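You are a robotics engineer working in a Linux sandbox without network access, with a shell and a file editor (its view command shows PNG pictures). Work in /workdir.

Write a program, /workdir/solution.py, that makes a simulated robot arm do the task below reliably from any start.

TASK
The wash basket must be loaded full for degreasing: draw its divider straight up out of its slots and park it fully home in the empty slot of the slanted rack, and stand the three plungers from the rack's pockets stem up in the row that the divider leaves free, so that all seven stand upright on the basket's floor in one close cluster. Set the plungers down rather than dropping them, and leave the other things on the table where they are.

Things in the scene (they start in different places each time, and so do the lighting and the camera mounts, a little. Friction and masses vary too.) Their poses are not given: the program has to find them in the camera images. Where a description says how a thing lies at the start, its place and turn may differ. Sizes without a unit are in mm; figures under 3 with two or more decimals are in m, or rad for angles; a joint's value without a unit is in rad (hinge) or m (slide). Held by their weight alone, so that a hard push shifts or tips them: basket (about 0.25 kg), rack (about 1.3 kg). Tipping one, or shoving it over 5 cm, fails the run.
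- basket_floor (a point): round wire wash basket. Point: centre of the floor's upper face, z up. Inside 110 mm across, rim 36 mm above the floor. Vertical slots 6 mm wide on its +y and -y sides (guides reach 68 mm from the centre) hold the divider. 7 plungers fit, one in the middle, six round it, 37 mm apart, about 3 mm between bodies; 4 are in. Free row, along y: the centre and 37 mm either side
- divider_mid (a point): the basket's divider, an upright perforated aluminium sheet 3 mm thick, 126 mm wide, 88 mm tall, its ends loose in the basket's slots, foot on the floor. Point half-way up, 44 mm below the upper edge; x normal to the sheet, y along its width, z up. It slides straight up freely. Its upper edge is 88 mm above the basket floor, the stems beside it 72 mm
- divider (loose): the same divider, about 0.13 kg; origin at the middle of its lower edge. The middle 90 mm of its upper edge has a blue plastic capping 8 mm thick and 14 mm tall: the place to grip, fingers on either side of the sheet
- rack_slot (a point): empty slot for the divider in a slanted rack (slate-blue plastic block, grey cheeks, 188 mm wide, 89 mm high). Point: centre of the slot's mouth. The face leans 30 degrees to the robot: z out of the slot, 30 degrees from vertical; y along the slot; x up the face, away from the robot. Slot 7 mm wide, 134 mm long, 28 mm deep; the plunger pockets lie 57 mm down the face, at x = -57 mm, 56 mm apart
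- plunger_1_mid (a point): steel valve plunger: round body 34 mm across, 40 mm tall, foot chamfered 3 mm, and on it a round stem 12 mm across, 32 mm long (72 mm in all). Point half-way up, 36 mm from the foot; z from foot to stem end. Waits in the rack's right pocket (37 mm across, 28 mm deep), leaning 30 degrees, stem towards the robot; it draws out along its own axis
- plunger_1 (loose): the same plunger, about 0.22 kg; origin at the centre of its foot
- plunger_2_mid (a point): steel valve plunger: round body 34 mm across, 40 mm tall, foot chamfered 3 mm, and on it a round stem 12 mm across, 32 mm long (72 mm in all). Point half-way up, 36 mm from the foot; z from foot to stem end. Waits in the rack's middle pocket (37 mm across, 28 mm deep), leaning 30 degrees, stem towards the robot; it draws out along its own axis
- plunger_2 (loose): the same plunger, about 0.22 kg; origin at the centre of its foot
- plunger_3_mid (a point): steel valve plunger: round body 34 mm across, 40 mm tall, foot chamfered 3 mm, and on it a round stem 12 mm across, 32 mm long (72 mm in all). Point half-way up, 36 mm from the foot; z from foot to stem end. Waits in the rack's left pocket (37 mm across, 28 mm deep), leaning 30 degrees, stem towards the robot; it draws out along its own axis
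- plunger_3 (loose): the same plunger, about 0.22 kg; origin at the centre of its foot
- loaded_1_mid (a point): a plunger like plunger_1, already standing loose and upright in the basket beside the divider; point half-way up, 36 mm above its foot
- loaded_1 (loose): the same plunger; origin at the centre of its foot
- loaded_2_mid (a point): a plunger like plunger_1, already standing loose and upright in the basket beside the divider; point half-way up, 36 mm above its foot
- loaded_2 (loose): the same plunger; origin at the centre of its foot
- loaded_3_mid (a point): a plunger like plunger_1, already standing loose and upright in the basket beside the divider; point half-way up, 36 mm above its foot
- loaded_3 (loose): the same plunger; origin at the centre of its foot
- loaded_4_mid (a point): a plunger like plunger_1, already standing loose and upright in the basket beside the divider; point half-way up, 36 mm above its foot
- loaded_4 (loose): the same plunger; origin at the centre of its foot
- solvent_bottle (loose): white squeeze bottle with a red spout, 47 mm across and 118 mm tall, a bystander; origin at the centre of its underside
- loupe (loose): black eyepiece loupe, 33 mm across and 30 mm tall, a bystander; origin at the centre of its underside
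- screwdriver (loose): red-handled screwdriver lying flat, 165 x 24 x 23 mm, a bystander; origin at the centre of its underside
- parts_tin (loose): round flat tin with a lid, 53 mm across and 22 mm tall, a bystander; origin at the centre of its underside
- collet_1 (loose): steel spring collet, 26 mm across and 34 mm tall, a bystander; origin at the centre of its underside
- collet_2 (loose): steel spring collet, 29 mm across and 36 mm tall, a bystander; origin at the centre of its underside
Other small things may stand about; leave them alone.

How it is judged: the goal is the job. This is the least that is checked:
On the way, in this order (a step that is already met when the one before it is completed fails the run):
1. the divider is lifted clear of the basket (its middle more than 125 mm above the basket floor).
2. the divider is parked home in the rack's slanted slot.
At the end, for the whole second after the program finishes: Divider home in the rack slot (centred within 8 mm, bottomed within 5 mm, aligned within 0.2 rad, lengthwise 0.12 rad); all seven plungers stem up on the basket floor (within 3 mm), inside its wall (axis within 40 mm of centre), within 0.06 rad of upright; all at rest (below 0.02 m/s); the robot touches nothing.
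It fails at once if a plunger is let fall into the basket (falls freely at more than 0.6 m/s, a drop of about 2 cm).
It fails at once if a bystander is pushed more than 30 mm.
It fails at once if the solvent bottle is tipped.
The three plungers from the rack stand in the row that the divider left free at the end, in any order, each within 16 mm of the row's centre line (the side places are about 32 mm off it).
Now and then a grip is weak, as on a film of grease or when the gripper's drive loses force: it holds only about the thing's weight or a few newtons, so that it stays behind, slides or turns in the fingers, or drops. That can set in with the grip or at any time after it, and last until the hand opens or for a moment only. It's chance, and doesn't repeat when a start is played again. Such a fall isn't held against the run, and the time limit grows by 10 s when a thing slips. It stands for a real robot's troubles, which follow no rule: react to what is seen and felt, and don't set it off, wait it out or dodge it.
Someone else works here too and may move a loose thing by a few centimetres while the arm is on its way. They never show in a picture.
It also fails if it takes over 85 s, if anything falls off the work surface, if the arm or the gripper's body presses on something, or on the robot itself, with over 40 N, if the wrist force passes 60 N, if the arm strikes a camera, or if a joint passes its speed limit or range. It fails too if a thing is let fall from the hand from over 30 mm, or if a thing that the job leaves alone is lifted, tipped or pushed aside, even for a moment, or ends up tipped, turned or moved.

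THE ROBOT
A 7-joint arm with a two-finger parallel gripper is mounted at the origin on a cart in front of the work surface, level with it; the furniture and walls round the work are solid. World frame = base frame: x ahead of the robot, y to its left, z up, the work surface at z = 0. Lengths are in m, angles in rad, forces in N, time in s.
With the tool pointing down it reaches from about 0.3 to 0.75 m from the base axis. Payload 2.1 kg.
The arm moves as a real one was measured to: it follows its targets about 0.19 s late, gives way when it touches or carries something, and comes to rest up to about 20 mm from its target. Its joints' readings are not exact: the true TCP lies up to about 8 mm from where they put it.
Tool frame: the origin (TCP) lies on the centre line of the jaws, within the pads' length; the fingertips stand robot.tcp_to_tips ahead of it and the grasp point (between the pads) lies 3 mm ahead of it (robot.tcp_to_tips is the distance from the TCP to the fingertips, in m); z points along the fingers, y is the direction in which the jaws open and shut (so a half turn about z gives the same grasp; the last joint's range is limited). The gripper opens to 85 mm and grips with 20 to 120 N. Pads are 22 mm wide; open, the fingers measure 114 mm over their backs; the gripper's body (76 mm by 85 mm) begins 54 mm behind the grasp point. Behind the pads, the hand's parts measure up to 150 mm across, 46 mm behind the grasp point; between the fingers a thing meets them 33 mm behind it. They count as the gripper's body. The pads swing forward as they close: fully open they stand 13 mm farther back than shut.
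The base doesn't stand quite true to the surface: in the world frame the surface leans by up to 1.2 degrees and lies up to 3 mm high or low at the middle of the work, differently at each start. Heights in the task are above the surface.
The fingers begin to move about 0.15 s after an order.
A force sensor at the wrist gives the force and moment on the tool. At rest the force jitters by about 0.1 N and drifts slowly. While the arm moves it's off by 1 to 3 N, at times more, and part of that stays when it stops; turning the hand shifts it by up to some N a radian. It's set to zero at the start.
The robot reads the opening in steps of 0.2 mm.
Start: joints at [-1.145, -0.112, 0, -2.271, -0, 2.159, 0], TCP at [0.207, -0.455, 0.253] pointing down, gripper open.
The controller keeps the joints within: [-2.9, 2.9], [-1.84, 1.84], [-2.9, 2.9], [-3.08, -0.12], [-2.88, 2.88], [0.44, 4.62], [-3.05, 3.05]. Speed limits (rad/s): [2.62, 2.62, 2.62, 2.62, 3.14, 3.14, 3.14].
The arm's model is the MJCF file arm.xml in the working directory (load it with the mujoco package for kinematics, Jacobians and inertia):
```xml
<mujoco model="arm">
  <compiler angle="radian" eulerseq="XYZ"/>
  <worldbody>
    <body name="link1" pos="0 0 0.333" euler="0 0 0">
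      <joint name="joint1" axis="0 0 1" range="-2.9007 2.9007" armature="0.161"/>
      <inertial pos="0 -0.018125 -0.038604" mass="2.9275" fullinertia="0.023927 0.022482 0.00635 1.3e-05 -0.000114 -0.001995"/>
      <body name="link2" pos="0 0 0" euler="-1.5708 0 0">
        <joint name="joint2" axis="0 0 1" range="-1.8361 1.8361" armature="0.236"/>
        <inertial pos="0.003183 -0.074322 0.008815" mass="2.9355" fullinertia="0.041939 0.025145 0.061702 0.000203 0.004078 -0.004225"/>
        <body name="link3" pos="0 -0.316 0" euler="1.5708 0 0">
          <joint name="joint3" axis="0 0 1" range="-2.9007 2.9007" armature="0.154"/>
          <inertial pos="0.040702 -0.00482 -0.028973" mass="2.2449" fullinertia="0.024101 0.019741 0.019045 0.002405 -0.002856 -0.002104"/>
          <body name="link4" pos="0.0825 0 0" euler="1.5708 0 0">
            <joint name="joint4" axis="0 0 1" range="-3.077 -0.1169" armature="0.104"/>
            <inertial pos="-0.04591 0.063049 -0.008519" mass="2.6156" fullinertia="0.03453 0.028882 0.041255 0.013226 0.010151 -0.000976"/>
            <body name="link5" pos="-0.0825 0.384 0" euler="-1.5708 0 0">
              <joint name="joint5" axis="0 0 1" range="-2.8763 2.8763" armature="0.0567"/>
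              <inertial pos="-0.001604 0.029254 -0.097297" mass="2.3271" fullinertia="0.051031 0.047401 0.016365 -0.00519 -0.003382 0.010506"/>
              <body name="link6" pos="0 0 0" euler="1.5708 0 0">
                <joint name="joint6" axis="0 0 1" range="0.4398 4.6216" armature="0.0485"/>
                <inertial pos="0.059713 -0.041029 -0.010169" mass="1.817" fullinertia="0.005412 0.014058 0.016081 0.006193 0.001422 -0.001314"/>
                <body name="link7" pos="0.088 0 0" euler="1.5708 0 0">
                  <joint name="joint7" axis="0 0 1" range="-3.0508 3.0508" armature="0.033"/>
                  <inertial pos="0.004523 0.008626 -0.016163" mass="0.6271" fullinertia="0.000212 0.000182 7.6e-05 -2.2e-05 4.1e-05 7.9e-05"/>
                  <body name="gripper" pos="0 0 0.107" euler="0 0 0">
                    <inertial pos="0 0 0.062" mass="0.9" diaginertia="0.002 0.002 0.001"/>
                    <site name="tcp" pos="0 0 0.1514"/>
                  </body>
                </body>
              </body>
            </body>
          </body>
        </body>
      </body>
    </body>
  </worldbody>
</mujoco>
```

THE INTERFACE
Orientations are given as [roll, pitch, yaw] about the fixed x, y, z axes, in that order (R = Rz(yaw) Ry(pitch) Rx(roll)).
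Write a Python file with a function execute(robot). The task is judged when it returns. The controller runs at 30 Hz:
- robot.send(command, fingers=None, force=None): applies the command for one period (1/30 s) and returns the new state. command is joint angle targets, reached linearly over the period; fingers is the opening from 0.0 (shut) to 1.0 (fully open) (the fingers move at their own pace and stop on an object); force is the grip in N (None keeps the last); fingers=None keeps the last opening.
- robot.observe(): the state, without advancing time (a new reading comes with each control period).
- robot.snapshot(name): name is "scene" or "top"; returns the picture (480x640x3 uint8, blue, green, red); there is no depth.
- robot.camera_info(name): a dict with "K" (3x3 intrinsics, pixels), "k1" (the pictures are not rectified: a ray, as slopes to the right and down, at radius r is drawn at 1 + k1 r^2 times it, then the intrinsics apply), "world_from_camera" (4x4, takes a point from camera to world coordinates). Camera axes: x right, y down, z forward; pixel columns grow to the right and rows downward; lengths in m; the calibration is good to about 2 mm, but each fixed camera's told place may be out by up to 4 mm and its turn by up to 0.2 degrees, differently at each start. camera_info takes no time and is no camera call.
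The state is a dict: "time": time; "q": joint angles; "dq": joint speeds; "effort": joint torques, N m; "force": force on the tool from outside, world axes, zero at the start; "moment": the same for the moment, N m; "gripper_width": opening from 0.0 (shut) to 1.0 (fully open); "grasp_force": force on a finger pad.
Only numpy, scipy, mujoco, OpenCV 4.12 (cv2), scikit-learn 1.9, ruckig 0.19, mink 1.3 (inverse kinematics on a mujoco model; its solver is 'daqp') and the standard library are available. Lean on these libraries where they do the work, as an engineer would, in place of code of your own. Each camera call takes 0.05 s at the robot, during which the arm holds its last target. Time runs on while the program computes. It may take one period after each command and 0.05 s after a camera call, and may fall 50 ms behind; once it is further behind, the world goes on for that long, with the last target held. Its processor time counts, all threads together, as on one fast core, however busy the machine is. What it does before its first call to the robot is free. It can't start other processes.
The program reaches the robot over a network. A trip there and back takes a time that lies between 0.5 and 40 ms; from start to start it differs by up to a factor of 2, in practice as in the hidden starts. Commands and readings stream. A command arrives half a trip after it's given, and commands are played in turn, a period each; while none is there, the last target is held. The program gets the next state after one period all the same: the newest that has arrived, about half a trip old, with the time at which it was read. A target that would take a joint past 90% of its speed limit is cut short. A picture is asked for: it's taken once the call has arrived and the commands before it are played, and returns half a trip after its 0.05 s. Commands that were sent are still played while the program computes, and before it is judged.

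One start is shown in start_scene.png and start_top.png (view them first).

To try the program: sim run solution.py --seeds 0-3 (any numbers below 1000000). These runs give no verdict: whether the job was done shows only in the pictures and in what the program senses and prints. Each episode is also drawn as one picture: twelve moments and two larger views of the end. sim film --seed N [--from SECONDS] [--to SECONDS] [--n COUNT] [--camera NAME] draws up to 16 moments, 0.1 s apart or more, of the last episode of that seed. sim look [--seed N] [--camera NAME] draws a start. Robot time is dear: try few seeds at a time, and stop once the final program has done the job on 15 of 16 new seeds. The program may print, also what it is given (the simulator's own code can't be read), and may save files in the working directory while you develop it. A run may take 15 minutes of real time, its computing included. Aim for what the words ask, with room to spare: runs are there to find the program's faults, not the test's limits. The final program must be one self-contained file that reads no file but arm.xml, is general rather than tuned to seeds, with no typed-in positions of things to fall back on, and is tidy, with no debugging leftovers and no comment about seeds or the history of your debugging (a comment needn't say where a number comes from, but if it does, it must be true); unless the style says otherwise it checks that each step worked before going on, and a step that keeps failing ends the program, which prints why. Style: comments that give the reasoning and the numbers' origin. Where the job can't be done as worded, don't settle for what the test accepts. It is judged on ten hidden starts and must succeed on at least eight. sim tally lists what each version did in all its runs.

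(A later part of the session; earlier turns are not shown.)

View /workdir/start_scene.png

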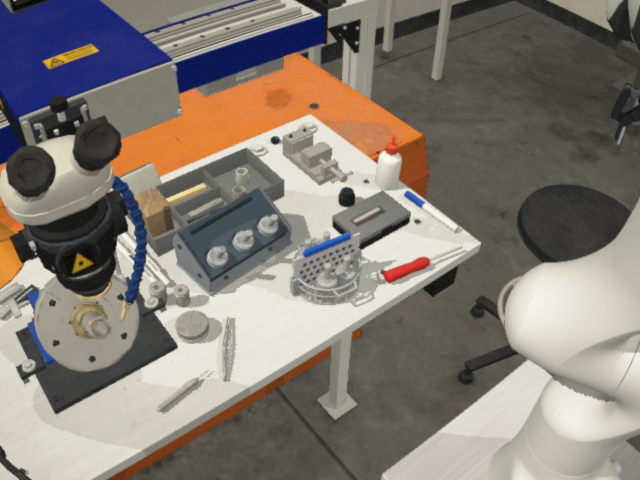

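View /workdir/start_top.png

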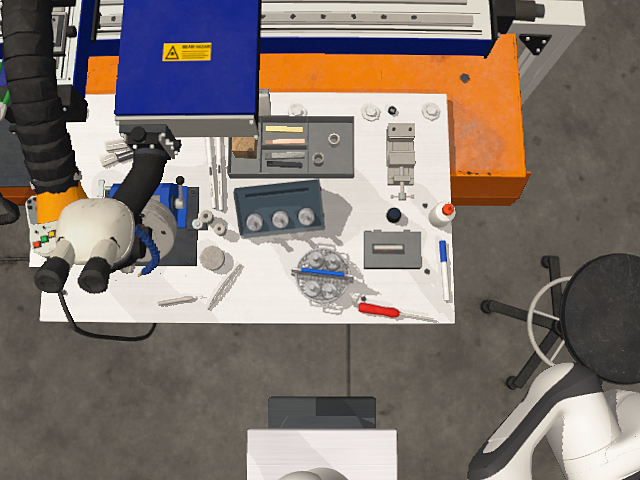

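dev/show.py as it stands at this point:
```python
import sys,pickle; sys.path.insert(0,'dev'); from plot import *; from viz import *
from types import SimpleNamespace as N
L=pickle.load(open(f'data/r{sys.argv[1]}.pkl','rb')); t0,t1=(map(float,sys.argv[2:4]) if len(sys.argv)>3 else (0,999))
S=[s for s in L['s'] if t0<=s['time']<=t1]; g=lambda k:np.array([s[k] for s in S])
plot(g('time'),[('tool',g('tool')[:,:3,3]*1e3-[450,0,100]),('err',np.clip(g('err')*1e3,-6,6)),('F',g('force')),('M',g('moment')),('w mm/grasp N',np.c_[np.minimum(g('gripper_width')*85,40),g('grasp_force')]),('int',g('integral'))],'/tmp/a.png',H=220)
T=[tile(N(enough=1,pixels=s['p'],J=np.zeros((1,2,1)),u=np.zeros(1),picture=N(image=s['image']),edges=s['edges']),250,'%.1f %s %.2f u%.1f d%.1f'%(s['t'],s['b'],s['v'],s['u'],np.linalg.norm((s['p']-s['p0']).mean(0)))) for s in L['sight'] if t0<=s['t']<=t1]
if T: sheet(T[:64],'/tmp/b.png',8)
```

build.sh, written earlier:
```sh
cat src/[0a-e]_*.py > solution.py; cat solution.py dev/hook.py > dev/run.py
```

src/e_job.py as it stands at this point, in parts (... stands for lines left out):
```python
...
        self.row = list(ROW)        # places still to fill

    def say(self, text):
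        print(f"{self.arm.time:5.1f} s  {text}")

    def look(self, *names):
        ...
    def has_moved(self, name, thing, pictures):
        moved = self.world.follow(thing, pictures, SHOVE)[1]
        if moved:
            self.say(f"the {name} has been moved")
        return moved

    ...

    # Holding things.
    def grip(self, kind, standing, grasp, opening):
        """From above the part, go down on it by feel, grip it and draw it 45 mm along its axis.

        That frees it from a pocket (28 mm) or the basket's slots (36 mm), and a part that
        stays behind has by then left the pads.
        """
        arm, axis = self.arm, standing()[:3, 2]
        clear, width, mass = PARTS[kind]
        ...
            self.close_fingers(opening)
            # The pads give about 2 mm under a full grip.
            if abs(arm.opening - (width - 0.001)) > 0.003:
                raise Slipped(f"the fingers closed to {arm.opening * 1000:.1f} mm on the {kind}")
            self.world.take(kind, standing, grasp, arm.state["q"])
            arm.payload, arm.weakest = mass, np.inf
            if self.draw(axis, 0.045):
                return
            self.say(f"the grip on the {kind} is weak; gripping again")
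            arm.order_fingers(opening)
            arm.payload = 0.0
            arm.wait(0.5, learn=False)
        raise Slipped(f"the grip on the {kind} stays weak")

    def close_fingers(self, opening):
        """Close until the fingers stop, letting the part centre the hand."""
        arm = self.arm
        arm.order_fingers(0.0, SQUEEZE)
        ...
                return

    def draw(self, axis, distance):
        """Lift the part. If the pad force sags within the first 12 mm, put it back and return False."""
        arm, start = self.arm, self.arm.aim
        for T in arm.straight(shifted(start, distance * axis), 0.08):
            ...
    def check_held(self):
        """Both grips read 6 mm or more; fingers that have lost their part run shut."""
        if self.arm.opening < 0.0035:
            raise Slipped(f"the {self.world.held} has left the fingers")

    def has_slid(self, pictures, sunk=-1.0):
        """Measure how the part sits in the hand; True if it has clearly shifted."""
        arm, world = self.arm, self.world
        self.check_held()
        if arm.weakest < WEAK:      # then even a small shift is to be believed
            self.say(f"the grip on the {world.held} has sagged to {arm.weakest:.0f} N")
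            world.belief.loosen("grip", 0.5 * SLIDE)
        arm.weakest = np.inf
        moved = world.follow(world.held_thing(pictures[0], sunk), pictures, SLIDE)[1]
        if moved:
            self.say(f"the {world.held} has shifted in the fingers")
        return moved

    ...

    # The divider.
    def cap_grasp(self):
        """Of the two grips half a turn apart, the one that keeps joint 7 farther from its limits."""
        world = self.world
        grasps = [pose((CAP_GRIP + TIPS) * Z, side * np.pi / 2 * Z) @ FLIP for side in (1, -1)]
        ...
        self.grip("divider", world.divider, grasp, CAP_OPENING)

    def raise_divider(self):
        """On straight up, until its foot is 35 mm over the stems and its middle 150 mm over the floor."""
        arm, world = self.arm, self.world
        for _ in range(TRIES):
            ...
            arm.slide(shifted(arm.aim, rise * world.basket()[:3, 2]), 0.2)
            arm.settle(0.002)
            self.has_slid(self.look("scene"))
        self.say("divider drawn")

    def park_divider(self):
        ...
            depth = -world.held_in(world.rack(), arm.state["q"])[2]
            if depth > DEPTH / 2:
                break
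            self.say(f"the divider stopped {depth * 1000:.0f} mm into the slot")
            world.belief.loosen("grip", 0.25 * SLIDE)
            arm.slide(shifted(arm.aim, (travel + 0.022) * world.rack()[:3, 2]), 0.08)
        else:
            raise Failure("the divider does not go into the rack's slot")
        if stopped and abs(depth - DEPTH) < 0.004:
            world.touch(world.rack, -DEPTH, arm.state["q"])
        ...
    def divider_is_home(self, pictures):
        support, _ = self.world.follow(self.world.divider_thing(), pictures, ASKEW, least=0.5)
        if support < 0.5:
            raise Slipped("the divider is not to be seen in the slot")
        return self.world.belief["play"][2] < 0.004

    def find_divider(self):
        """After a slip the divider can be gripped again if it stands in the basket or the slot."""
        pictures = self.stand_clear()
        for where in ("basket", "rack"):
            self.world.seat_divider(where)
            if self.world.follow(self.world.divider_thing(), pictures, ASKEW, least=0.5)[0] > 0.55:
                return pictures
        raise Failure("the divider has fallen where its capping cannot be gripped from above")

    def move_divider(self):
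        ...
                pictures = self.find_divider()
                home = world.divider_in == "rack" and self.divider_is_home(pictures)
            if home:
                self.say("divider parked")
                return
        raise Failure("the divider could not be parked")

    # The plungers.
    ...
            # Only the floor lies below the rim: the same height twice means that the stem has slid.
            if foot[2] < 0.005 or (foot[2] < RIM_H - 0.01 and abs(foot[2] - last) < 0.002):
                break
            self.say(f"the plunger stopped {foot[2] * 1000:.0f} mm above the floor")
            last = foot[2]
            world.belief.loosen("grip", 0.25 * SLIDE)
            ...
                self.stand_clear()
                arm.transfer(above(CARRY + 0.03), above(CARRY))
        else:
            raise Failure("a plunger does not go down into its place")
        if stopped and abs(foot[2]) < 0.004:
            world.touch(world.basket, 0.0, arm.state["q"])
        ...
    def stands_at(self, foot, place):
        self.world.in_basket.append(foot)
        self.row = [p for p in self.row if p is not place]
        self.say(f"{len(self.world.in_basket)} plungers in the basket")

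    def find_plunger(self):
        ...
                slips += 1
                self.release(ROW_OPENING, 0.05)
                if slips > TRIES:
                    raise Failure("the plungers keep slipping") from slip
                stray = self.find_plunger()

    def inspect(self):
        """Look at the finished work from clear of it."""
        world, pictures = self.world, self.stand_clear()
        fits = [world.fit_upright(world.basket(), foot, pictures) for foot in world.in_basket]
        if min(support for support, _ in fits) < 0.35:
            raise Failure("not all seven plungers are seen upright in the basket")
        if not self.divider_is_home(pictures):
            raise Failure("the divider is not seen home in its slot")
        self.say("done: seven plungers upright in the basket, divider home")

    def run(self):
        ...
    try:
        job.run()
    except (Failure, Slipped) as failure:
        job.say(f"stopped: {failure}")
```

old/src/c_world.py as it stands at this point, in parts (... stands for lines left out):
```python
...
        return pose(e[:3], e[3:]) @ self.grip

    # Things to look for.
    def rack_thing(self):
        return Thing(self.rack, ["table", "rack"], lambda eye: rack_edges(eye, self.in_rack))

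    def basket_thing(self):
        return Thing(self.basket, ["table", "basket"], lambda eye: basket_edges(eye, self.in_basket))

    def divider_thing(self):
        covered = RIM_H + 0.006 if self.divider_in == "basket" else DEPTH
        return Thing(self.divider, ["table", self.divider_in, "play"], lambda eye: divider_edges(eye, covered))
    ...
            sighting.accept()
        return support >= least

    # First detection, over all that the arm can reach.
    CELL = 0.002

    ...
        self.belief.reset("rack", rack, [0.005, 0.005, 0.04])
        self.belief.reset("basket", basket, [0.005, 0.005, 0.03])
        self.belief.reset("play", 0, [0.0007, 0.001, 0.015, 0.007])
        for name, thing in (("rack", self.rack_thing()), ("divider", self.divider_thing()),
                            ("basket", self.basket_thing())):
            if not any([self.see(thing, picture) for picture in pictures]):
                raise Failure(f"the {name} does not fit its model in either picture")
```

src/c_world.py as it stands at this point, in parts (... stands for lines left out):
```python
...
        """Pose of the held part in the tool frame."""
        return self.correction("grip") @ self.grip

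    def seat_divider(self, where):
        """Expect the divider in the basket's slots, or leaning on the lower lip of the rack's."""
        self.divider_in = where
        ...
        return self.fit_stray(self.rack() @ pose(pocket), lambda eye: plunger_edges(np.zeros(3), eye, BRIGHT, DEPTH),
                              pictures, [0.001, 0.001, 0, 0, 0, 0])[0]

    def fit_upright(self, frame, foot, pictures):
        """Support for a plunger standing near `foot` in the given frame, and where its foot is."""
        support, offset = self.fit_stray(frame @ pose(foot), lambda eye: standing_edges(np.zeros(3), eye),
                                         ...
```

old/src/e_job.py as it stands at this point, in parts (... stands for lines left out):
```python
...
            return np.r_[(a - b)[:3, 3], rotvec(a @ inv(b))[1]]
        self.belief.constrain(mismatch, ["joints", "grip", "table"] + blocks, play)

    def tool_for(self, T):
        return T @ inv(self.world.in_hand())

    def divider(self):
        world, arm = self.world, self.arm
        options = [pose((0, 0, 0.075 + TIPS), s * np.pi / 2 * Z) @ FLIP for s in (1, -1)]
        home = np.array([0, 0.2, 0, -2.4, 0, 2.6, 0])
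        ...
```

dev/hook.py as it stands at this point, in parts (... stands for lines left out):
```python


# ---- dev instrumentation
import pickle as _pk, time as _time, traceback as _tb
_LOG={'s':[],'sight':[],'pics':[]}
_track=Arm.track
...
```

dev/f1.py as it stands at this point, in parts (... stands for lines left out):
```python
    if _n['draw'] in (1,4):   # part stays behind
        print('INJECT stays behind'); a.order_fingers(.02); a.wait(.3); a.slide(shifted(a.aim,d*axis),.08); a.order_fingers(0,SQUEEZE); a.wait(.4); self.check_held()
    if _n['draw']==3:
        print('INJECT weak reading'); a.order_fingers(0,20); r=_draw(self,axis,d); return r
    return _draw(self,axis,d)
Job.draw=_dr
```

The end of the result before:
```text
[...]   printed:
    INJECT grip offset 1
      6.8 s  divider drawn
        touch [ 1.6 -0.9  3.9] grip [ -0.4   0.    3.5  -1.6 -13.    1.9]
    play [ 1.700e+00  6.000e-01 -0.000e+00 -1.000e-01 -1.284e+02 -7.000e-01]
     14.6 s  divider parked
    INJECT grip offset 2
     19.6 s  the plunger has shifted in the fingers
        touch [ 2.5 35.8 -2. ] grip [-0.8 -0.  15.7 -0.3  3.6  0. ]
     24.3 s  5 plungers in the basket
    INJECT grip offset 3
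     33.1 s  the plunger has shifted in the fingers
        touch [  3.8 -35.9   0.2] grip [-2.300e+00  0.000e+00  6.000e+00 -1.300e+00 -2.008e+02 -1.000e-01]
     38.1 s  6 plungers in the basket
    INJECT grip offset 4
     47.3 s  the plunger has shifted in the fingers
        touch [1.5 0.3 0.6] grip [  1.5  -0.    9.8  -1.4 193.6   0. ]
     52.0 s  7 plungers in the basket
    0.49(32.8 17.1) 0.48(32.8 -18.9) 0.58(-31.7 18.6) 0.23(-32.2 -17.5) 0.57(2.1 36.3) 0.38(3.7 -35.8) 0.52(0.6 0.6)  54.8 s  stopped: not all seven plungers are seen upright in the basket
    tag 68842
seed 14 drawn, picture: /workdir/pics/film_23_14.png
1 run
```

```bash
cd /workdir; python dev/show.py 91996 20 32; cp /tmp/b.png /tmp/c.png; cp /tmp/a.png /tmp/d.png; python dev/show.py 68842 53 60; python -c "
import pickle,glob
for f in glob.glob('data/r*.pkl'):
    L=pickle.load(open(f,'rb')); print(f)
    for b,n,v,r in L['follow']:
        if b=='basket': print('  %.1f'%L['sight'][n]['t'],len(L['sight'][n]['p']),v,r[1])
"
```

View /tmp/c.png

View /tmp/b.png

```text
data/r68842.pkl
  2.8 398 [0.37, 0.37] False
  14.6 459 [0.33, 0.33] False
  19.6 377 [0.47, 0.47] False
  20.3 379 [0.49, 0.49] False
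  27.5 512 [0.43, 0.43] False
  33.1 513 [0.3, 0.31] False
  34.0 512 [0.25, 0.25] False
  41.8 560 [0.34, 0.34] False
  47.3 514 [0.38, 0.38] False
  48.2 511 [0.42, 0.42] False
  54.8 551 [0.5, 0.44, 0.49, 0.44] False
data/r67389.pkl
  2.7 278 [0.5, 0.51] False
  8.9 407 [0.61, 0.66, 0.61, 0.66] False
  10.8 280 [0.5, 0.51] False
  22.6 135 [0.68, 0.69] False
  27.7 413 [0.51, 0.51] False
  34.4 411 [0.51, 0.52] False
  41.5 461 [0.61, 0.61, 0.61, 0.61] False
  43.7 413 [0.51, 0.51] False
  48.5 509 [0.51, 0.51] False
  55.1 558 [0.53, 0.53] False
  60.2 510 [0.49, 0.49] False
  67.1 551 [0.61, 0.61, 0.61, 0.61] False
data/r91996.pkl
  2.7 291 [0.21, 0.21] False
  20.4 268 [0.18, 0.3, 0.57] True
  25.8 398 [0.09, 0.28, 0.28] True
  27.0 406 [0.35, 0.35] False
  34.5 503 [0.39, 0.39] False
  39.4 511 [0.36, 0.36] False
  43.9 511 [0.37, 0.37] False
  50.6 563 [0.55, 0.55] False
  55.6 510 [0.28, 0.29] False
  62.5 506 [0.57, 0.56, 0.57, 0.56] False
  63.6 551 [0.56, 0.56, 0.57, 0.56] False
```

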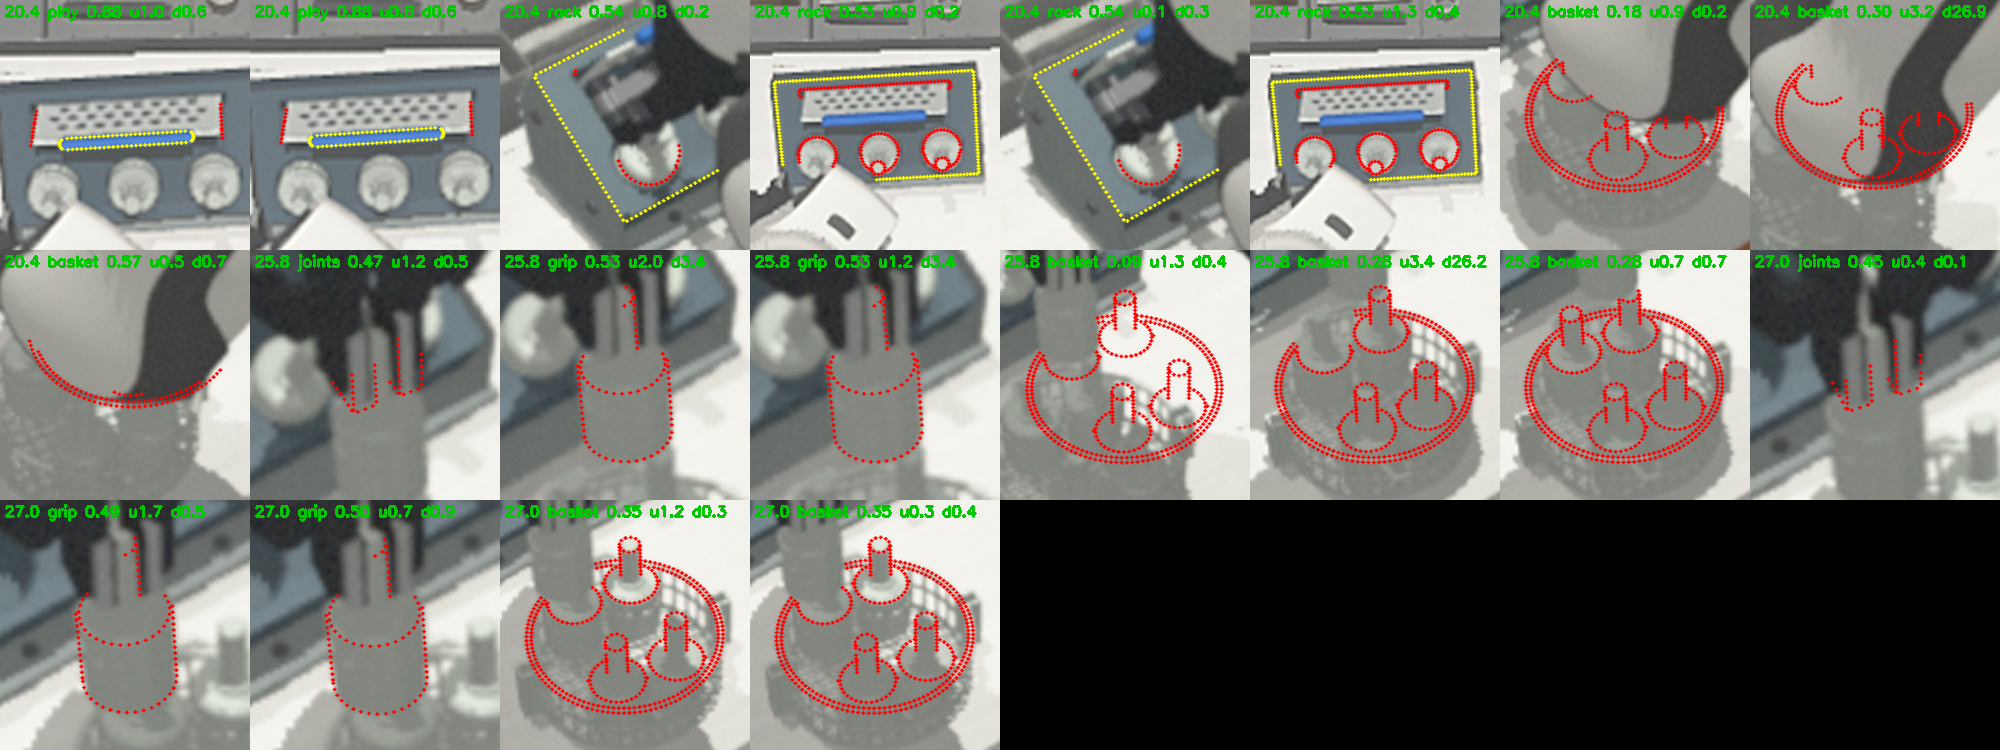

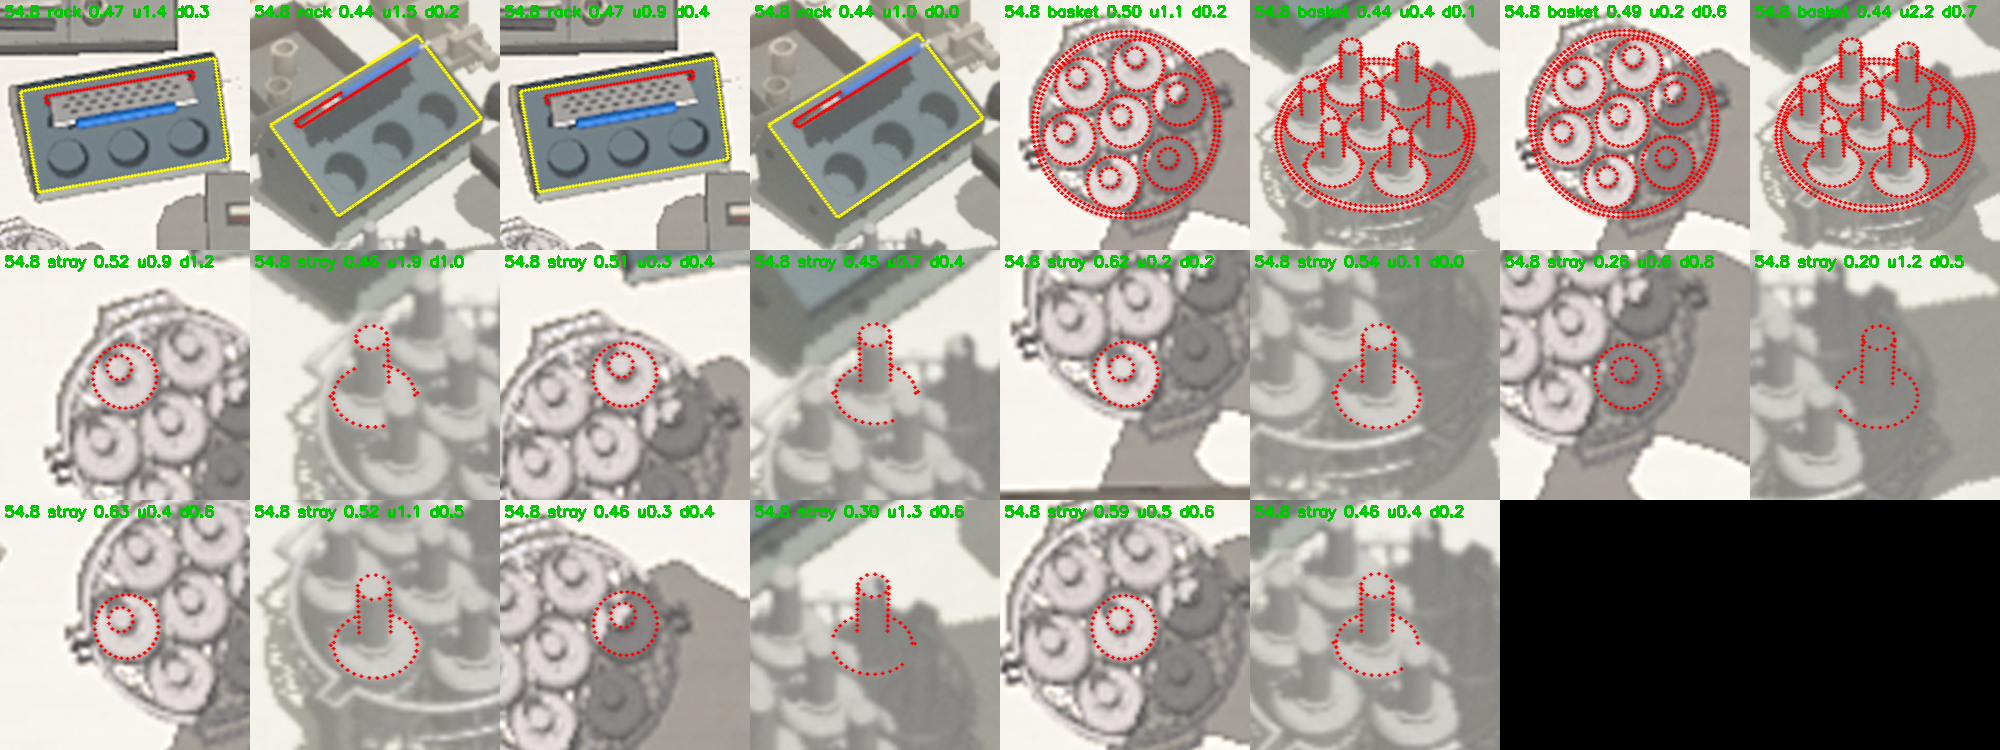

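```bash
cd /workdir; cat > src/e_job.py <<'E'
# ---------------------------------------------------------------- the job
FLIP = pose(turn=np.pi * X)     # the tool pointing down a part's z axis, jaws along its y
SQUEEZE = 70.0                  # newtons; some thirty times a plunger's weight
WEAK = 0.7 * SQUEEZE            # a sound grip reads within 3 N of the order
TRIES = 3
# Grips are as deep as there is room for, which leaves a weakly held part far to slide.
# On the capping the tips end 2 mm below the stems' tops and pass between the stems.
CAP_GRIP, CAP_OPENING = 0.070, 0.028
# On a stem the tips end 4 mm above the shoulder. In the basket the jaws lie along the row
# and open to 21 mm only, which keeps their backs 6 mm from the next stem.
STEM_GRASP = pose((BODY_H + 0.004 + TIPS) * Z) @ FLIP
STEM_OPENING, ROW_OPENING = 0.032, 0.021
# For each kind of part: height over the grip at which the tips are 5 mm clear, width, mass.
PARTS = {"divider": (0.023, CAP_T, DIVIDER_KG), "plunger": (0.033, 2 * STEM_R, PLUNGER_KG)}
# The row's ends are filled first, while there is room to enter them 1.5 mm inboard,
# away from the wall that is only 1 mm off.
ROW = [PITCH * Y, -PITCH * Y, np.zeros(3)]
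INBOARD = 0.0015
CARRY = 0.1     # height of a plunger's foot over the basket floor: 28 mm above the stems
# Standard deviations of the jumps that things may make; searches reach three times as far.
SHOVE = np.array([0.016, 0.016, 0.08])                  # rack or basket: x, y, yaw
SLIDE = np.array([0.0015, 0, 0.008, 0, 0.12, 0])        # a part along the pads, and about the jaw axis
ASKEW = np.array([0.004, 0.004, 0.006, 0.03, 0.1, 0.06])    # a divider that has been let go


class Job:
    def __init__(self, robot, kinematics):
        self.robot = robot
        self.world = World(kinematics, {name: Camera(name, robot.camera_info(name)) for name in ("top", "scene")})
        self.arm = Arm(robot, self.world)
        self.start = self.arm.tool
        self.row = list(ROW)        # places still to fill

    def say(self, text):
        print(f"{self.arm.time:5.1f} s  {text}")

    # Looking.
    def look(self, *cameras):
        """Pictures from the named cameras; the arm must be at rest."""
        return [Picture(self.world.cameras[name], self.robot.snapshot(name),
                        np.array(self.arm.state["q"]), self.arm.opening) for name in cameras]

    def stand_clear(self):
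        """Take the arm out of the cameras' way, and find the rack and the basket afresh."""
        arm, world = self.arm, self.world
        # At the start pose the arm's shadow is off the work too; but a held part stays over the table.
        aside = pose(world.basket()[:3, 3] + [0, -0.25, 0.24]) @ FLIP if world.held else self.start
        arm.transfer(shifted(arm.aim, max(0.22 - arm.aim[2, 3], 0.01) * Z), aside, speed=1.5)
        arm.settle(0.003)
        pictures = self.look("top", "scene")
        for name in ("rack", "basket"):
            if world.follow(world.stand_thing(name), pictures, SHOVE)[1]:
                self.say(f"the {name} has been moved")
        return pictures

    def approach(self, stand, waypoints):
        """Go by waypoints() to hover over the "rack" or "basket", and see that it is still there.

        Returns the pictures. Over the basket the upright hand hides all from the top camera.
        The arm also shades and hides the work, and its outline can pass for the basket's
        rim, so a seeming move is only believed after a second look from clear of it.
        """
        arm, world = self.arm, self.world
        for confirmed in (False, True):
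            arm.transfer(*waypoints())
            arm.settle(0.0015)
            pictures = self.look("scene", "top") if stand == "rack" else self.look("scene")
            saved = world.belief.save()
            if not world.follow(world.stand_thing(stand), pictures, SHOVE, least=0.18)[1]:
                break
            world.belief.restore(saved)
            if not confirmed:
                self.say(f"the {stand} seems to have moved")
                self.stand_clear()
        return pictures

    # Holding.
    def grip(self, kind, standing, grasp, opening):
        """From above the part, go down on it by feel, grip it and draw it 45 mm along its axis.

        That frees it from a pocket (28 mm) or the basket's slots (36 mm), and a part that
        stays behind has by then left the pads.
        """
        arm, axis = self.arm, standing()[:3, 2]
        clear, width, mass = PARTS[kind]
        arm.order_fingers(opening)
        arm.slide(standing() @ pose(clear * Z) @ grasp)
        arm.settle(0.0015)
        if arm.feel(-axis, [(clear - 0.005, 0.06), (0.005, 0.03)]):
            arm.slide(shifted(arm.aim, 0.003 * axis))       # closing swings the tips forward
        for _ in range(TRIES):
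            self.close_fingers(opening)
            # The pads give up to 2 mm under a full grip.
            if abs(arm.opening - (width - 0.001)) > 0.003:
                raise Slipped(f"the fingers closed to {arm.opening * 1000:.1f} mm on the {kind}")
            self.world.take(kind, standing, grasp, arm.state["q"])
            arm.payload, arm.weakest = mass, np.inf
            if self.draw(axis, 0.045):
                return
            self.say(f"the grip on the {kind} is weak; gripping again")
            arm.order_fingers(opening)
            arm.payload = 0.0
            arm.wait(0.5, learn=False)
        raise Slipped(f"the grip on the {kind} stays weak")

    def close_fingers(self, opening):
        """Close until the fingers stop, letting the part centre the hand."""
        arm = self.arm
        arm.order_fingers(0.0, SQUEEZE)
        arm.wait(0.2)
        for _ in range(8):
            before = arm.opening
            arm.relax(0.1, arm.aim[:3, 1])
            if abs(arm.opening - before) < 3e-4 and arm.opening < opening - 0.003:
                return

    def draw(self, axis, distance):
        """Lift the part. If the pad force sags within the first 12 mm, put it back and return False."""
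        arm, start = self.arm, self.arm.aim
        for T in arm.straight(shifted(start, distance * axis), 0.08):
            if arm.state["grasp_force"] < WEAK and (T - start)[:3, 3] @ axis < 0.012:
                arm.slide(start, 0.03)
                return False
            arm.step(T)
        self.check_held()
        return True

    def check_held(self):
        """Both grips read about 6 mm or more; fingers that have lost their part run shut."""
        if self.arm.opening < 0.0035:
            raise Slipped(f"the {self.world.held} has left the fingers")

    def has_slid(self, pictures, sunk=-1.0):
        """Measure how the part sits in the hand; True if it has clearly shifted."""
        arm, world = self.arm, self.world
        self.check_held()
        if arm.weakest < WEAK:      # then even a small shift is to be believed
            self.say(f"the grip on the {world.held} has sagged to {arm.weakest:.0f} N")
            world.belief.loosen("grip", 0.5 * SLIDE)
        arm.weakest = np.inf
        moved = world.follow(world.held_thing(pictures[0], sunk), pictures, SLIDE)[1]
        if moved:
            self.say(f"the {world.held} has shifted in the fingers")
        return moved

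    def present(self, stand, via, hover):
        """Carry the part to the pose hover(), and measure it there until it hangs still."""
        arm, world = self.arm, self.world
        pictures = self.approach(stand, lambda: (via(), world.tool_for(hover())))
        if stand == "basket":
            world.see(world.pads_thing(pictures[0]), pictures[0])
        for _ in range(TRIES):
            if not self.has_slid(pictures):
                return
            arm.slide(world.tool_for(hover()))
            arm.settle(0.002)
            pictures = self.look(*[picture.camera.name for picture in pictures])

    def release(self, opening, retreat):
        """Open, and back off along the part's own axis."""
        arm, world = self.arm, self.world
        axis = (arm.aim @ (world.in_hand() if world.held else FLIP))[:3, 2]
        arm.order_fingers(opening)
        arm.payload, world.held = 0.0, None
        arm.wait(0.4, learn=False)
        if arm.opening < opening - 0.003:
            arm.wait(0.5, learn=False)
            if arm.opening < opening - 0.003:
                raise Failure("the fingers do not open")
        arm.slide(shifted(arm.aim, retreat * axis), 0.15)

    # The divider.
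    def cap_grasp(self):
        """Of the two grips half a turn apart, the one that keeps joint 7 farther from its limits."""
        world = self.world
        grasps = [pose((CAP_GRIP + TIPS) * Z, side * np.pi / 2 * Z) @ FLIP for side in (1, -1)]
        return min(grasps, key=lambda grasp: max(abs(world.kin.reach_pose(seat @ grasp)[6])
                                                 for seat in (world.basket(), world.rack())))

    def pick_divider(self):
        world, grasp = self.world, self.cap_grasp()
        self.arm.order_fingers(0.036)       # wide enough for the camera to see both pads
        scene = self.approach(world.divider_in, lambda: [world.divider() @ pose(h * Z) @ grasp
                                                         for h in (0.08, 0.038)])[0]
        # This first sight of the fingertips takes out most of the error of hand against cameras.
        if world.divider_in == "basket":
            world.see(world.pads_thing(scene), scene)
        world.see(world.divider_thing(), scene)
        self.grip("divider", world.divider, grasp, CAP_OPENING)

    def raise_divider(self):
        """On straight up, until its foot is 35 mm over the stems and its middle 150 mm over the floor."""
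        arm, world = self.arm, self.world
        for _ in range(TRIES):
            rise = PLUNGER_H + 0.035 - world.held_in(world.basket(), arm.state["q"])[2]
            if rise < 0.008:
                self.say("divider drawn")
                return
            arm.slide(shifted(arm.aim, rise * world.basket()[:3, 2]), 0.2)
            arm.settle(0.002)
            self.has_slid(self.look("scene"))
        raise Failure("the divider does not come clear of the basket")

    def park_divider(self):
        arm, world = self.arm, self.world

        def over_slot(height, dx=0.0, dy=0.0):
            return world.rack() @ pose((dx, dy, height))

        # If the sheet misses, try to each side, in steps smaller than its play (4 mm, 8 mm along).
        for dx, dy in ((0, 0), (0.003, 0), (-0.003, 0), (0, 0.005), (0, -0.005), (0.006, 0), (-0.006, 0)):
            # Coming in at 60 mm keeps the sheet over the plungers, which stand 44 mm off the face.
            self.present("rack", lambda: world.tool_for(over_slot(0.06)), lambda: over_slot(0.022))
            arm.slide(world.tool_for(over_slot(0.007, dx, dy)))
            arm.settle()
            # Slowly through the mouth and on to the bottom, faster in between.
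            out = world.rack()[:3, 2]
            firm = arm.feel(-out, [(0.013, 0.025), (0.017, 0.05), (0.013, 0.02)]) and arm.weakest > WEAK
            self.check_held()
            if not firm:
                # The sheet may have slid up in the fingers, and then only the cameras can
                # tell whether it is in the slot or stands on the face.
                arm.wait(0.15, learn=False)
                self.has_slid(self.look("scene", "top"), sunk=DEPTH)
            depth = -world.held_in(world.rack(), arm.state["q"])[2]
            if depth > DEPTH / 2:
                break
            self.say(f"the divider stopped {depth * 1000:.0f} mm into the slot")
            world.belief.loosen("grip", 0.25 * SLIDE)
            arm.slide(shifted(arm.aim, (depth + 0.015) * out), 0.08)
        else:
            raise Failure("the divider does not go into the rack's slot")
        if firm and abs(depth - DEPTH) < 0.004:
            world.touch(world.rack, -DEPTH, arm.state["q"])
        world.seat_divider("rack")
        self.release(0.036, 0.045)      # wide, as the capping tips 9 mm towards the robot

    def divider_is_home(self, pictures):
        support, _ = self.world.follow(self.world.divider_thing(), pictures, ASKEW, least=0.5)
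        if support < 0.5:
            raise Slipped("the divider is not to be seen in the slot")
        return self.world.belief["play"][2] < 0.004

    def find_divider(self):
        """After a slip the divider can be gripped again if it stands in the basket or the slot."""
        pictures = self.stand_clear()
        for where in ("basket", "rack"):
            self.world.seat_divider(where)
            if self.world.follow(self.world.divider_thing(), pictures, ASKEW, least=0.5)[0] > 0.55:
                return pictures
        raise Failure("the divider has fallen where its capping cannot be gripped from above")

    def move_divider(self):
        world = self.world
        for _ in range(TRIES + 1):
            try:
                self.pick_divider()
                if world.divider_in == "basket":
                    self.raise_divider()
                self.park_divider()
                # From over the first plunger, where the hand goes next, the divider is in view.
                home = self.divider_is_home(self.approach_pocket(world.in_rack[0]))
            except Slipped as slip:
                self.say(slip)
                self.release(CAP_OPENING, 0.03)
                pictures = self.find_divider()
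                home = world.divider_in == "rack" and self.divider_is_home(pictures)
            if home:
                self.say("divider parked")
                return
        raise Failure("the divider could not be parked")

    # The plungers.
    @staticmethod
    def over_stem(standing):
        """Waypoints down a plunger's axis; at the last the tips are 22 mm over the stem."""
        return [standing @ pose(height * Z) @ STEM_GRASP for height in (0.085, 0.05)]

    def approach_pocket(self, pocket):
        self.arm.order_fingers(STEM_OPENING)
        return self.approach("rack", lambda: self.over_stem(self.world.rack() @ pose(pocket)))

    def pick_from_rack(self, pocket):
        """Returns a waypoint further along the axis, at which the foot is higher than the basket's stems."""
        arm, world = self.arm, self.world
        hover = self.over_stem(world.rack() @ pose(pocket))[-1]
        if np.linalg.norm((hover - arm.aim)[:3, 3]) > 0.005:
            self.approach_pocket(pocket)
        world.in_rack = [p for p in world.in_rack if p is not pocket]
        self.grip("plunger", lambda: world.rack() @ pose(pocket), STEM_GRASP, STEM_OPENING)
        return arm.aim @ pose(-0.045 * Z)

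    def pick_from_table(self, standing):
        """Grip a plunger that has landed on its foot; returns a waypoint at the carrying height."""
        self.arm.transfer(*self.over_stem(standing))
        self.grip("plunger", lambda: standing, STEM_GRASP, STEM_OPENING)
        return self.arm.aim @ pose((0.045 - CARRY - 0.01) * Z)

    def place_plunger(self, via):
        arm, world, place = self.arm, self.world, self.row[0]
        entry = place * (1 - INBOARD / PITCH)
        if len(self.row) == 1 and not place.any():      # half-way between the two that stand
            entry = np.mean(world.in_basket[-2:], axis=0) * Y
        vias = [via]

        def over_place(height, offset=(0, 0)):
            return world.basket() @ pose(entry + [*offset, height])

        # If the foot lands on a neighbour or the rim, try a ring round the place, inboard first.
        inward = -np.pi / 2 * (np.sign(place[1]) or 1)
        ring = [0.004 * np.array([np.cos(inward + a), np.sin(inward + a)]) for a in (0, 1.3, -1.3, 2.5, -2.5)]
        for offset in [(0, 0), *ring]:
            self.present("basket", lambda: vias.pop() if vias else world.tool_for(over_place(CARRY + 0.01)),
                         lambda: over_place(CARRY))
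            arm.slide(world.tool_for(over_place(0.08, offset)))
            arm.settle()
            # Fast past the stems, slowly past the shoulders and the rim, and slowly on to the floor.
            up = world.basket()[:3, 2]
            stopped = arm.feel(-up, [(0.034, 0.08), (0.014, 0.025), (0.026, 0.05), (0.018, 0.02)], limit=5.0)
            self.check_held()
            foot = world.held_in(world.basket(), arm.state["q"])
            # However the stem has slid, the tips are above the shoulder. A plunger on top of a
            # neighbour or the rim holds them over 70 mm; lower than that, it is in its place.
            if apply(inv(world.basket()) @ arm.tool, TIPS * Z)[2] < 0.068:
                break
            self.say(f"the plunger stopped {foot[2] * 1000:.0f} mm above the floor")
            world.belief.loosen("grip", 0.25 * SLIDE)
            world.belief.loosen("basket", 0.1 * SHOVE)
            arm.slide(shifted(arm.aim, (CARRY - foot[2]) * up), 0.12)
            if foot[2] > BODY_H + 0.015:        # on a stem: far out, so get a good look
                self.stand_clear()
        else:
            raise Failure("a plunger does not go down into its place")
        if foot[2] > 0.003:     # it only rubs, or has slid down in the fingers: press on to be sure
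            arm.feel(-up, [(foot[2] + 0.008, 0.02)], limit=10.0)
        elif stopped and foot[2] > -0.003:
            world.touch(world.basket, 0.0, arm.state["q"])
        self.release(ROW_OPENING, 0.05)
        self.stands_at(foot * [1, 1, 0])

    def stands_at(self, foot):
        self.world.in_basket.append(foot)
        self.row.pop(int(np.argmin([np.linalg.norm(foot - place) for place in self.row])))
        self.say(f"{len(self.world.in_basket)} plungers in the basket")

    def find_plunger(self):
        """After a slip, look in the pockets, in the free row and round the basket.

        Returns the plunger's pose if it stands on the table, and else books it where it is.
        Support is above 0.45 for a plunger that is there and below 0.3 for none.
        """
        world, pictures = self.world, self.stand_clear()
        for pocket in POCKETS:
            if not any(pocket is p for p in world.in_rack) and world.pocket_support(pocket, pictures) > 0.4:
                world.in_rack.insert(0, pocket)
                return None
        for place in self.row:
            support, foot = world.fit_upright(place, pictures, 0.003)
            if support > 0.4:
                self.stands_at(foot)
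                return None
        around = [[0.105 * np.cos(a), 0.105 * np.sin(a), -FLOOR_HEIGHT] for a in np.arange(12) * np.pi / 6]
        for _, foot in sorted((world.fit_upright(spot, pictures, 0.012) for spot in around), key=lambda f: -f[0])[:4]:
            support, foot = world.fit_upright(foot, pictures, 0.002)
            if support > 0.4 and np.linalg.norm(foot) > RIM_R + BODY_R / 2:
                return world.basket() @ pose(foot)
        raise Failure("a plunger has fallen over, or lies where it cannot be gripped from above")

    def load_plungers(self):
        slips, stray = 0, None
        while self.row:
            try:
                self.place_plunger(self.pick_from_rack(self.world.in_rack[0]) if stray is None
                                   else self.pick_from_table(stray))
                stray = None
            except Slipped as slip:
                self.say(slip)
                slips += 1
                self.release(ROW_OPENING, 0.05)
                stray = self.find_plunger()
                if slips > TRIES and self.row:
                    raise Failure("the plungers keep slipping") from slip

    def inspect(self):
        """Look at the finished work from clear of it."""
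        world, pictures = self.world, self.stand_clear()
        if min([world.fit_upright(foot, pictures, 0.0025)[0] for foot in world.in_basket]) < 0.35:
            raise Failure("not all seven plungers are seen upright in the basket")
        if not self.divider_is_home(pictures):
            raise Failure("the divider is not seen home in its slot")
        self.say("done: seven plungers upright in the basket, divider home")

    def run(self):
        self.world.survey(self.look("top", "scene"))
        self.move_divider()
        self.load_plungers()
        self.inspect()


def execute(robot):
    job = Job(robot, Kinematics())
    try:
        job.run()
    except (Failure, Slipped) as failure:
        job.say(f"stopped: {failure}")
E
python - <<'E'
s=open('src/c_world.py').read()
a=s.index("    def rack_thing"); b=s.index("    def divider_thing")
s=s[:a]+'''    def stand_thing(self, name):
        """The "rack" or the "basket", with the plungers that are in it."""
        if name == "rack":
            return Thing(self.rack, ["table", "rack"], lambda eye: rack_edges(eye, self.in_rack))
        return Thing(self.basket, ["table", "basket"], lambda eye: basket_edges(eye, self.in_basket))

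'''+s[b:]
s=s.replace("self.rack_thing()",'self.stand_thing("rack")').replace("self.basket_thing()",'self.stand_thing("basket")')
a=s.index("    def fit_upright"); b=s.index("    # First detection")
s=s[:a]+'''    def fit_upright(self, foot, pictures, spread):
        """Support for a plunger standing near `foot` in the basket's frame, and where its foot is."""
        support, offset = self.fit_stray(self.basket() @ pose(foot), lambda eye: standing_edges(np.zeros(3), eye),
                                         pictures, [spread, spread, 0, 0, 0, 0])
        return support, foot + offset

'''+s[b:]
s=s.replace('''    def seat_divider''','''    def tool_for(self, T):
        """The tool pose that puts the held part at T."""
        return T @ inv(self.in_hand())

    def seat_divider''')
open('src/c_world.py','w').write(s)
s=open('dev/hook.py').read()
s=s.replace("import pickle as _pk","np.set_printoptions(suppress=True)\nimport pickle as _pk")
open('dev/hook.py','w').write(s)
E
cat > dev/f1.py <<'E'

_n={'draw':0,'ap':0}
_draw=Job.draw
def _dr(self,axis,d):
    _n['draw']+=1; a=self.arm
    if _n['draw'] in (1,3):
        print('INJECT weak reading'); real=a.robot; k=[0]
        class R:
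            def send(s,*x,**y):
                st=dict(real.send(*x,**y)); k[0]+=1
                if k[0]>5: st['grasp_force']=25.
                return st
        a.robot=R(); r=_draw(self,axis,d); a.robot=real; return r
    return _draw(self,axis,d)
Job.draw=_dr
_ap=Job.approach
def _a(self,stand,wp):
    _n['ap']+=1
    if _n['ap'] in (1,5,6): print('INJECT belief shift',stand); self.world.belief[stand][:]+={1:[.015,-.025,.08],5:[-.005,.025,.05],6:[-.02,.02,-.1]}[_n['ap']]
    return _ap(self,stand,wp)
Job.approach=_a
E
cat > dev/f2.py <<'E'

_n={'p':0}
_pp=Job.place_plunger
def _p(self,via):
    _n['p']+=1; a,w=self.arm,self.world
    if _n['p']==2:
        print('INJECT on the table'); T=lambda h:w.tool_for(w.basket()@pose((.035,-.092,h)))
        a.transfer(via,T(.1)); a.slide(T(.01)); a.settle(); a.feel(-Z,[(.02,.02)]); a.order_fingers(.03); a.wait(.5); a.slide(shifted(a.aim,.05*Z)); a.order_fingers(0); a.wait(.5); self.check_held()
    _pp(self,via)
Job.place_plunger=_p
E
sh dev/build.sh; for i in 1 2; do cat dev/run.py dev/f$i.py > dev/run$i.py; done; mv data/r*.pkl old/
sim run dev/run1.py --seeds 15; sim run dev/run2.py --seeds 13
```

```text
seed 15: ran (68.37 s, 0.91 s of it while the program computed)
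  peaks (forces smoothed over 0.04 s; joint_speed as a share of its limit): {'wrist_N': 7.25, 'joint_speed': 0.52}
  printed:
    INJECT belief shift basket
      2.8 s  the basket seems to have moved
      5.1 s  the basket has been moved
    INJECT weak reading
     10.5 s  the grip on the divider is weak; gripping again
     13.4 s  divider drawn
        touch [ 1.6  0.2 -1.2] grip [ 0.1 -0.   0.3 -0.1 -1.6  0.6]
    play [   1.7   -0.3   -0.     0.2 -132.6    0.8]
     21.3 s  divider parked
    INJECT weak reading
     24.2 s  the grip on the plunger is weak; gripping again
        touch [ 2.2 36.3 -1.1] grip [ 0.5 -0.2  0.9  0.7  1.6 -0. ]
     33.1 s  5 plungers in the basket
    INJECT belief shift rack
     34.5 s  the rack seems to have moved
     37.0 s  the rack has been moved
    INJECT belief shift basket
     44.6 s  the basket seems to have moved
     46.1 s  the basket has been moved
        touch [  1.5 -35.1  -0.4] grip [ 0.  -0.1  0.8 -0.3  2.3 -0. ]
     53.1 s  6 plungers in the basket
        touch [ 2.3  1.3 -1.4] grip [ 0.1 -0.1  1.2 -0.4  0.6  0. ]
     64.5 s  7 plungers in the basket
    0.63(33.0 18.5) 0.62(32.7 -18.8) 0.71(-31.2 18.4) 0.70(-31.6 -18.3) 0.70(1.6 36.8) 0.64(0.2 -34.7) 0.69(1.0 1.8) play [   1.4   -0.1   -0.1    0.1 -133.3    1.8]
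     66.7 s  done: seven plungers upright in the basket, divider home
    tag 69681
seed 15 drawn, picture: /workdir/pics/film_24_15.png
1 run
seed 13: ran (71.13 s, 0.73 s of it while the program computed)
  peaks (forces smoothed over 0.04 s; joint_speed as a share of its limit): {'wrist_N': 18.63, 'joint_speed': 0.44}
  printed:
      7.1 s  divider drawn
        touch [ 1.3 -0.1 -1.7] grip [ 0.7  0.1 -0.6  0.2 -6.   1.5]
    play [   1.7   -0.5   -0.     0.2 -132.8    1.3]
     15.2 s  divider parked
     18.0 s  the grip on the plunger is weak; gripping again
        touch [ 1.6 35.8 -1.2] grip [-0.2 -0.1  2.   0.2 -2.7 -0. ]
     27.0 s  5 plungers in the basket
     31.2 s  the grip on the plunger is weak; gripping again
    INJECT on the table
     39.7 s  the plunger has left the fingers
    0.29(-3.5 -37.9) 0.28(-2.3 -1.0) 0.15(82.4 -0.2) 0.14(84.1 18.7) 0.12(29.8 94.5) 0.18(21.3 128.4) 0.19(-22.6 70.6) 0.16(-76.5 29.0) 0.18(-71.6 -1.9) 0.25(-64.2 -33.0) 0.11(-57.9 -65.4) 0.41(35.6 -92.9) 0.41(36.7 -92.7) 0.15(100.8 -55.0) 0.41(36.2 -92.8)     touch [  1.6 -35.1  -0.2] grip [ 0.4 -0.   1.1 -1.  -2.5  0. ]
     55.0 s  6 plungers in the basket
     67.1 s  7 plungers in the basket
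    0.52(33.1 18.9) 0.61(32.1 -18.8) 0.64(-32.0 18.1) 0.59(-31.9 -18.4) 0.61(0.7 36.3) 0.55(0.2 -34.9) 0.64(2.7 1.8) play [   1.7   -0.3   -0.2   -0.  -136.7    4.8]
     69.4 s  done: seven plungers upright in the basket, divider home
    tag 91996
seed 13 drawn, picture: /workdir/pics/film_25_13.png
1 run
```

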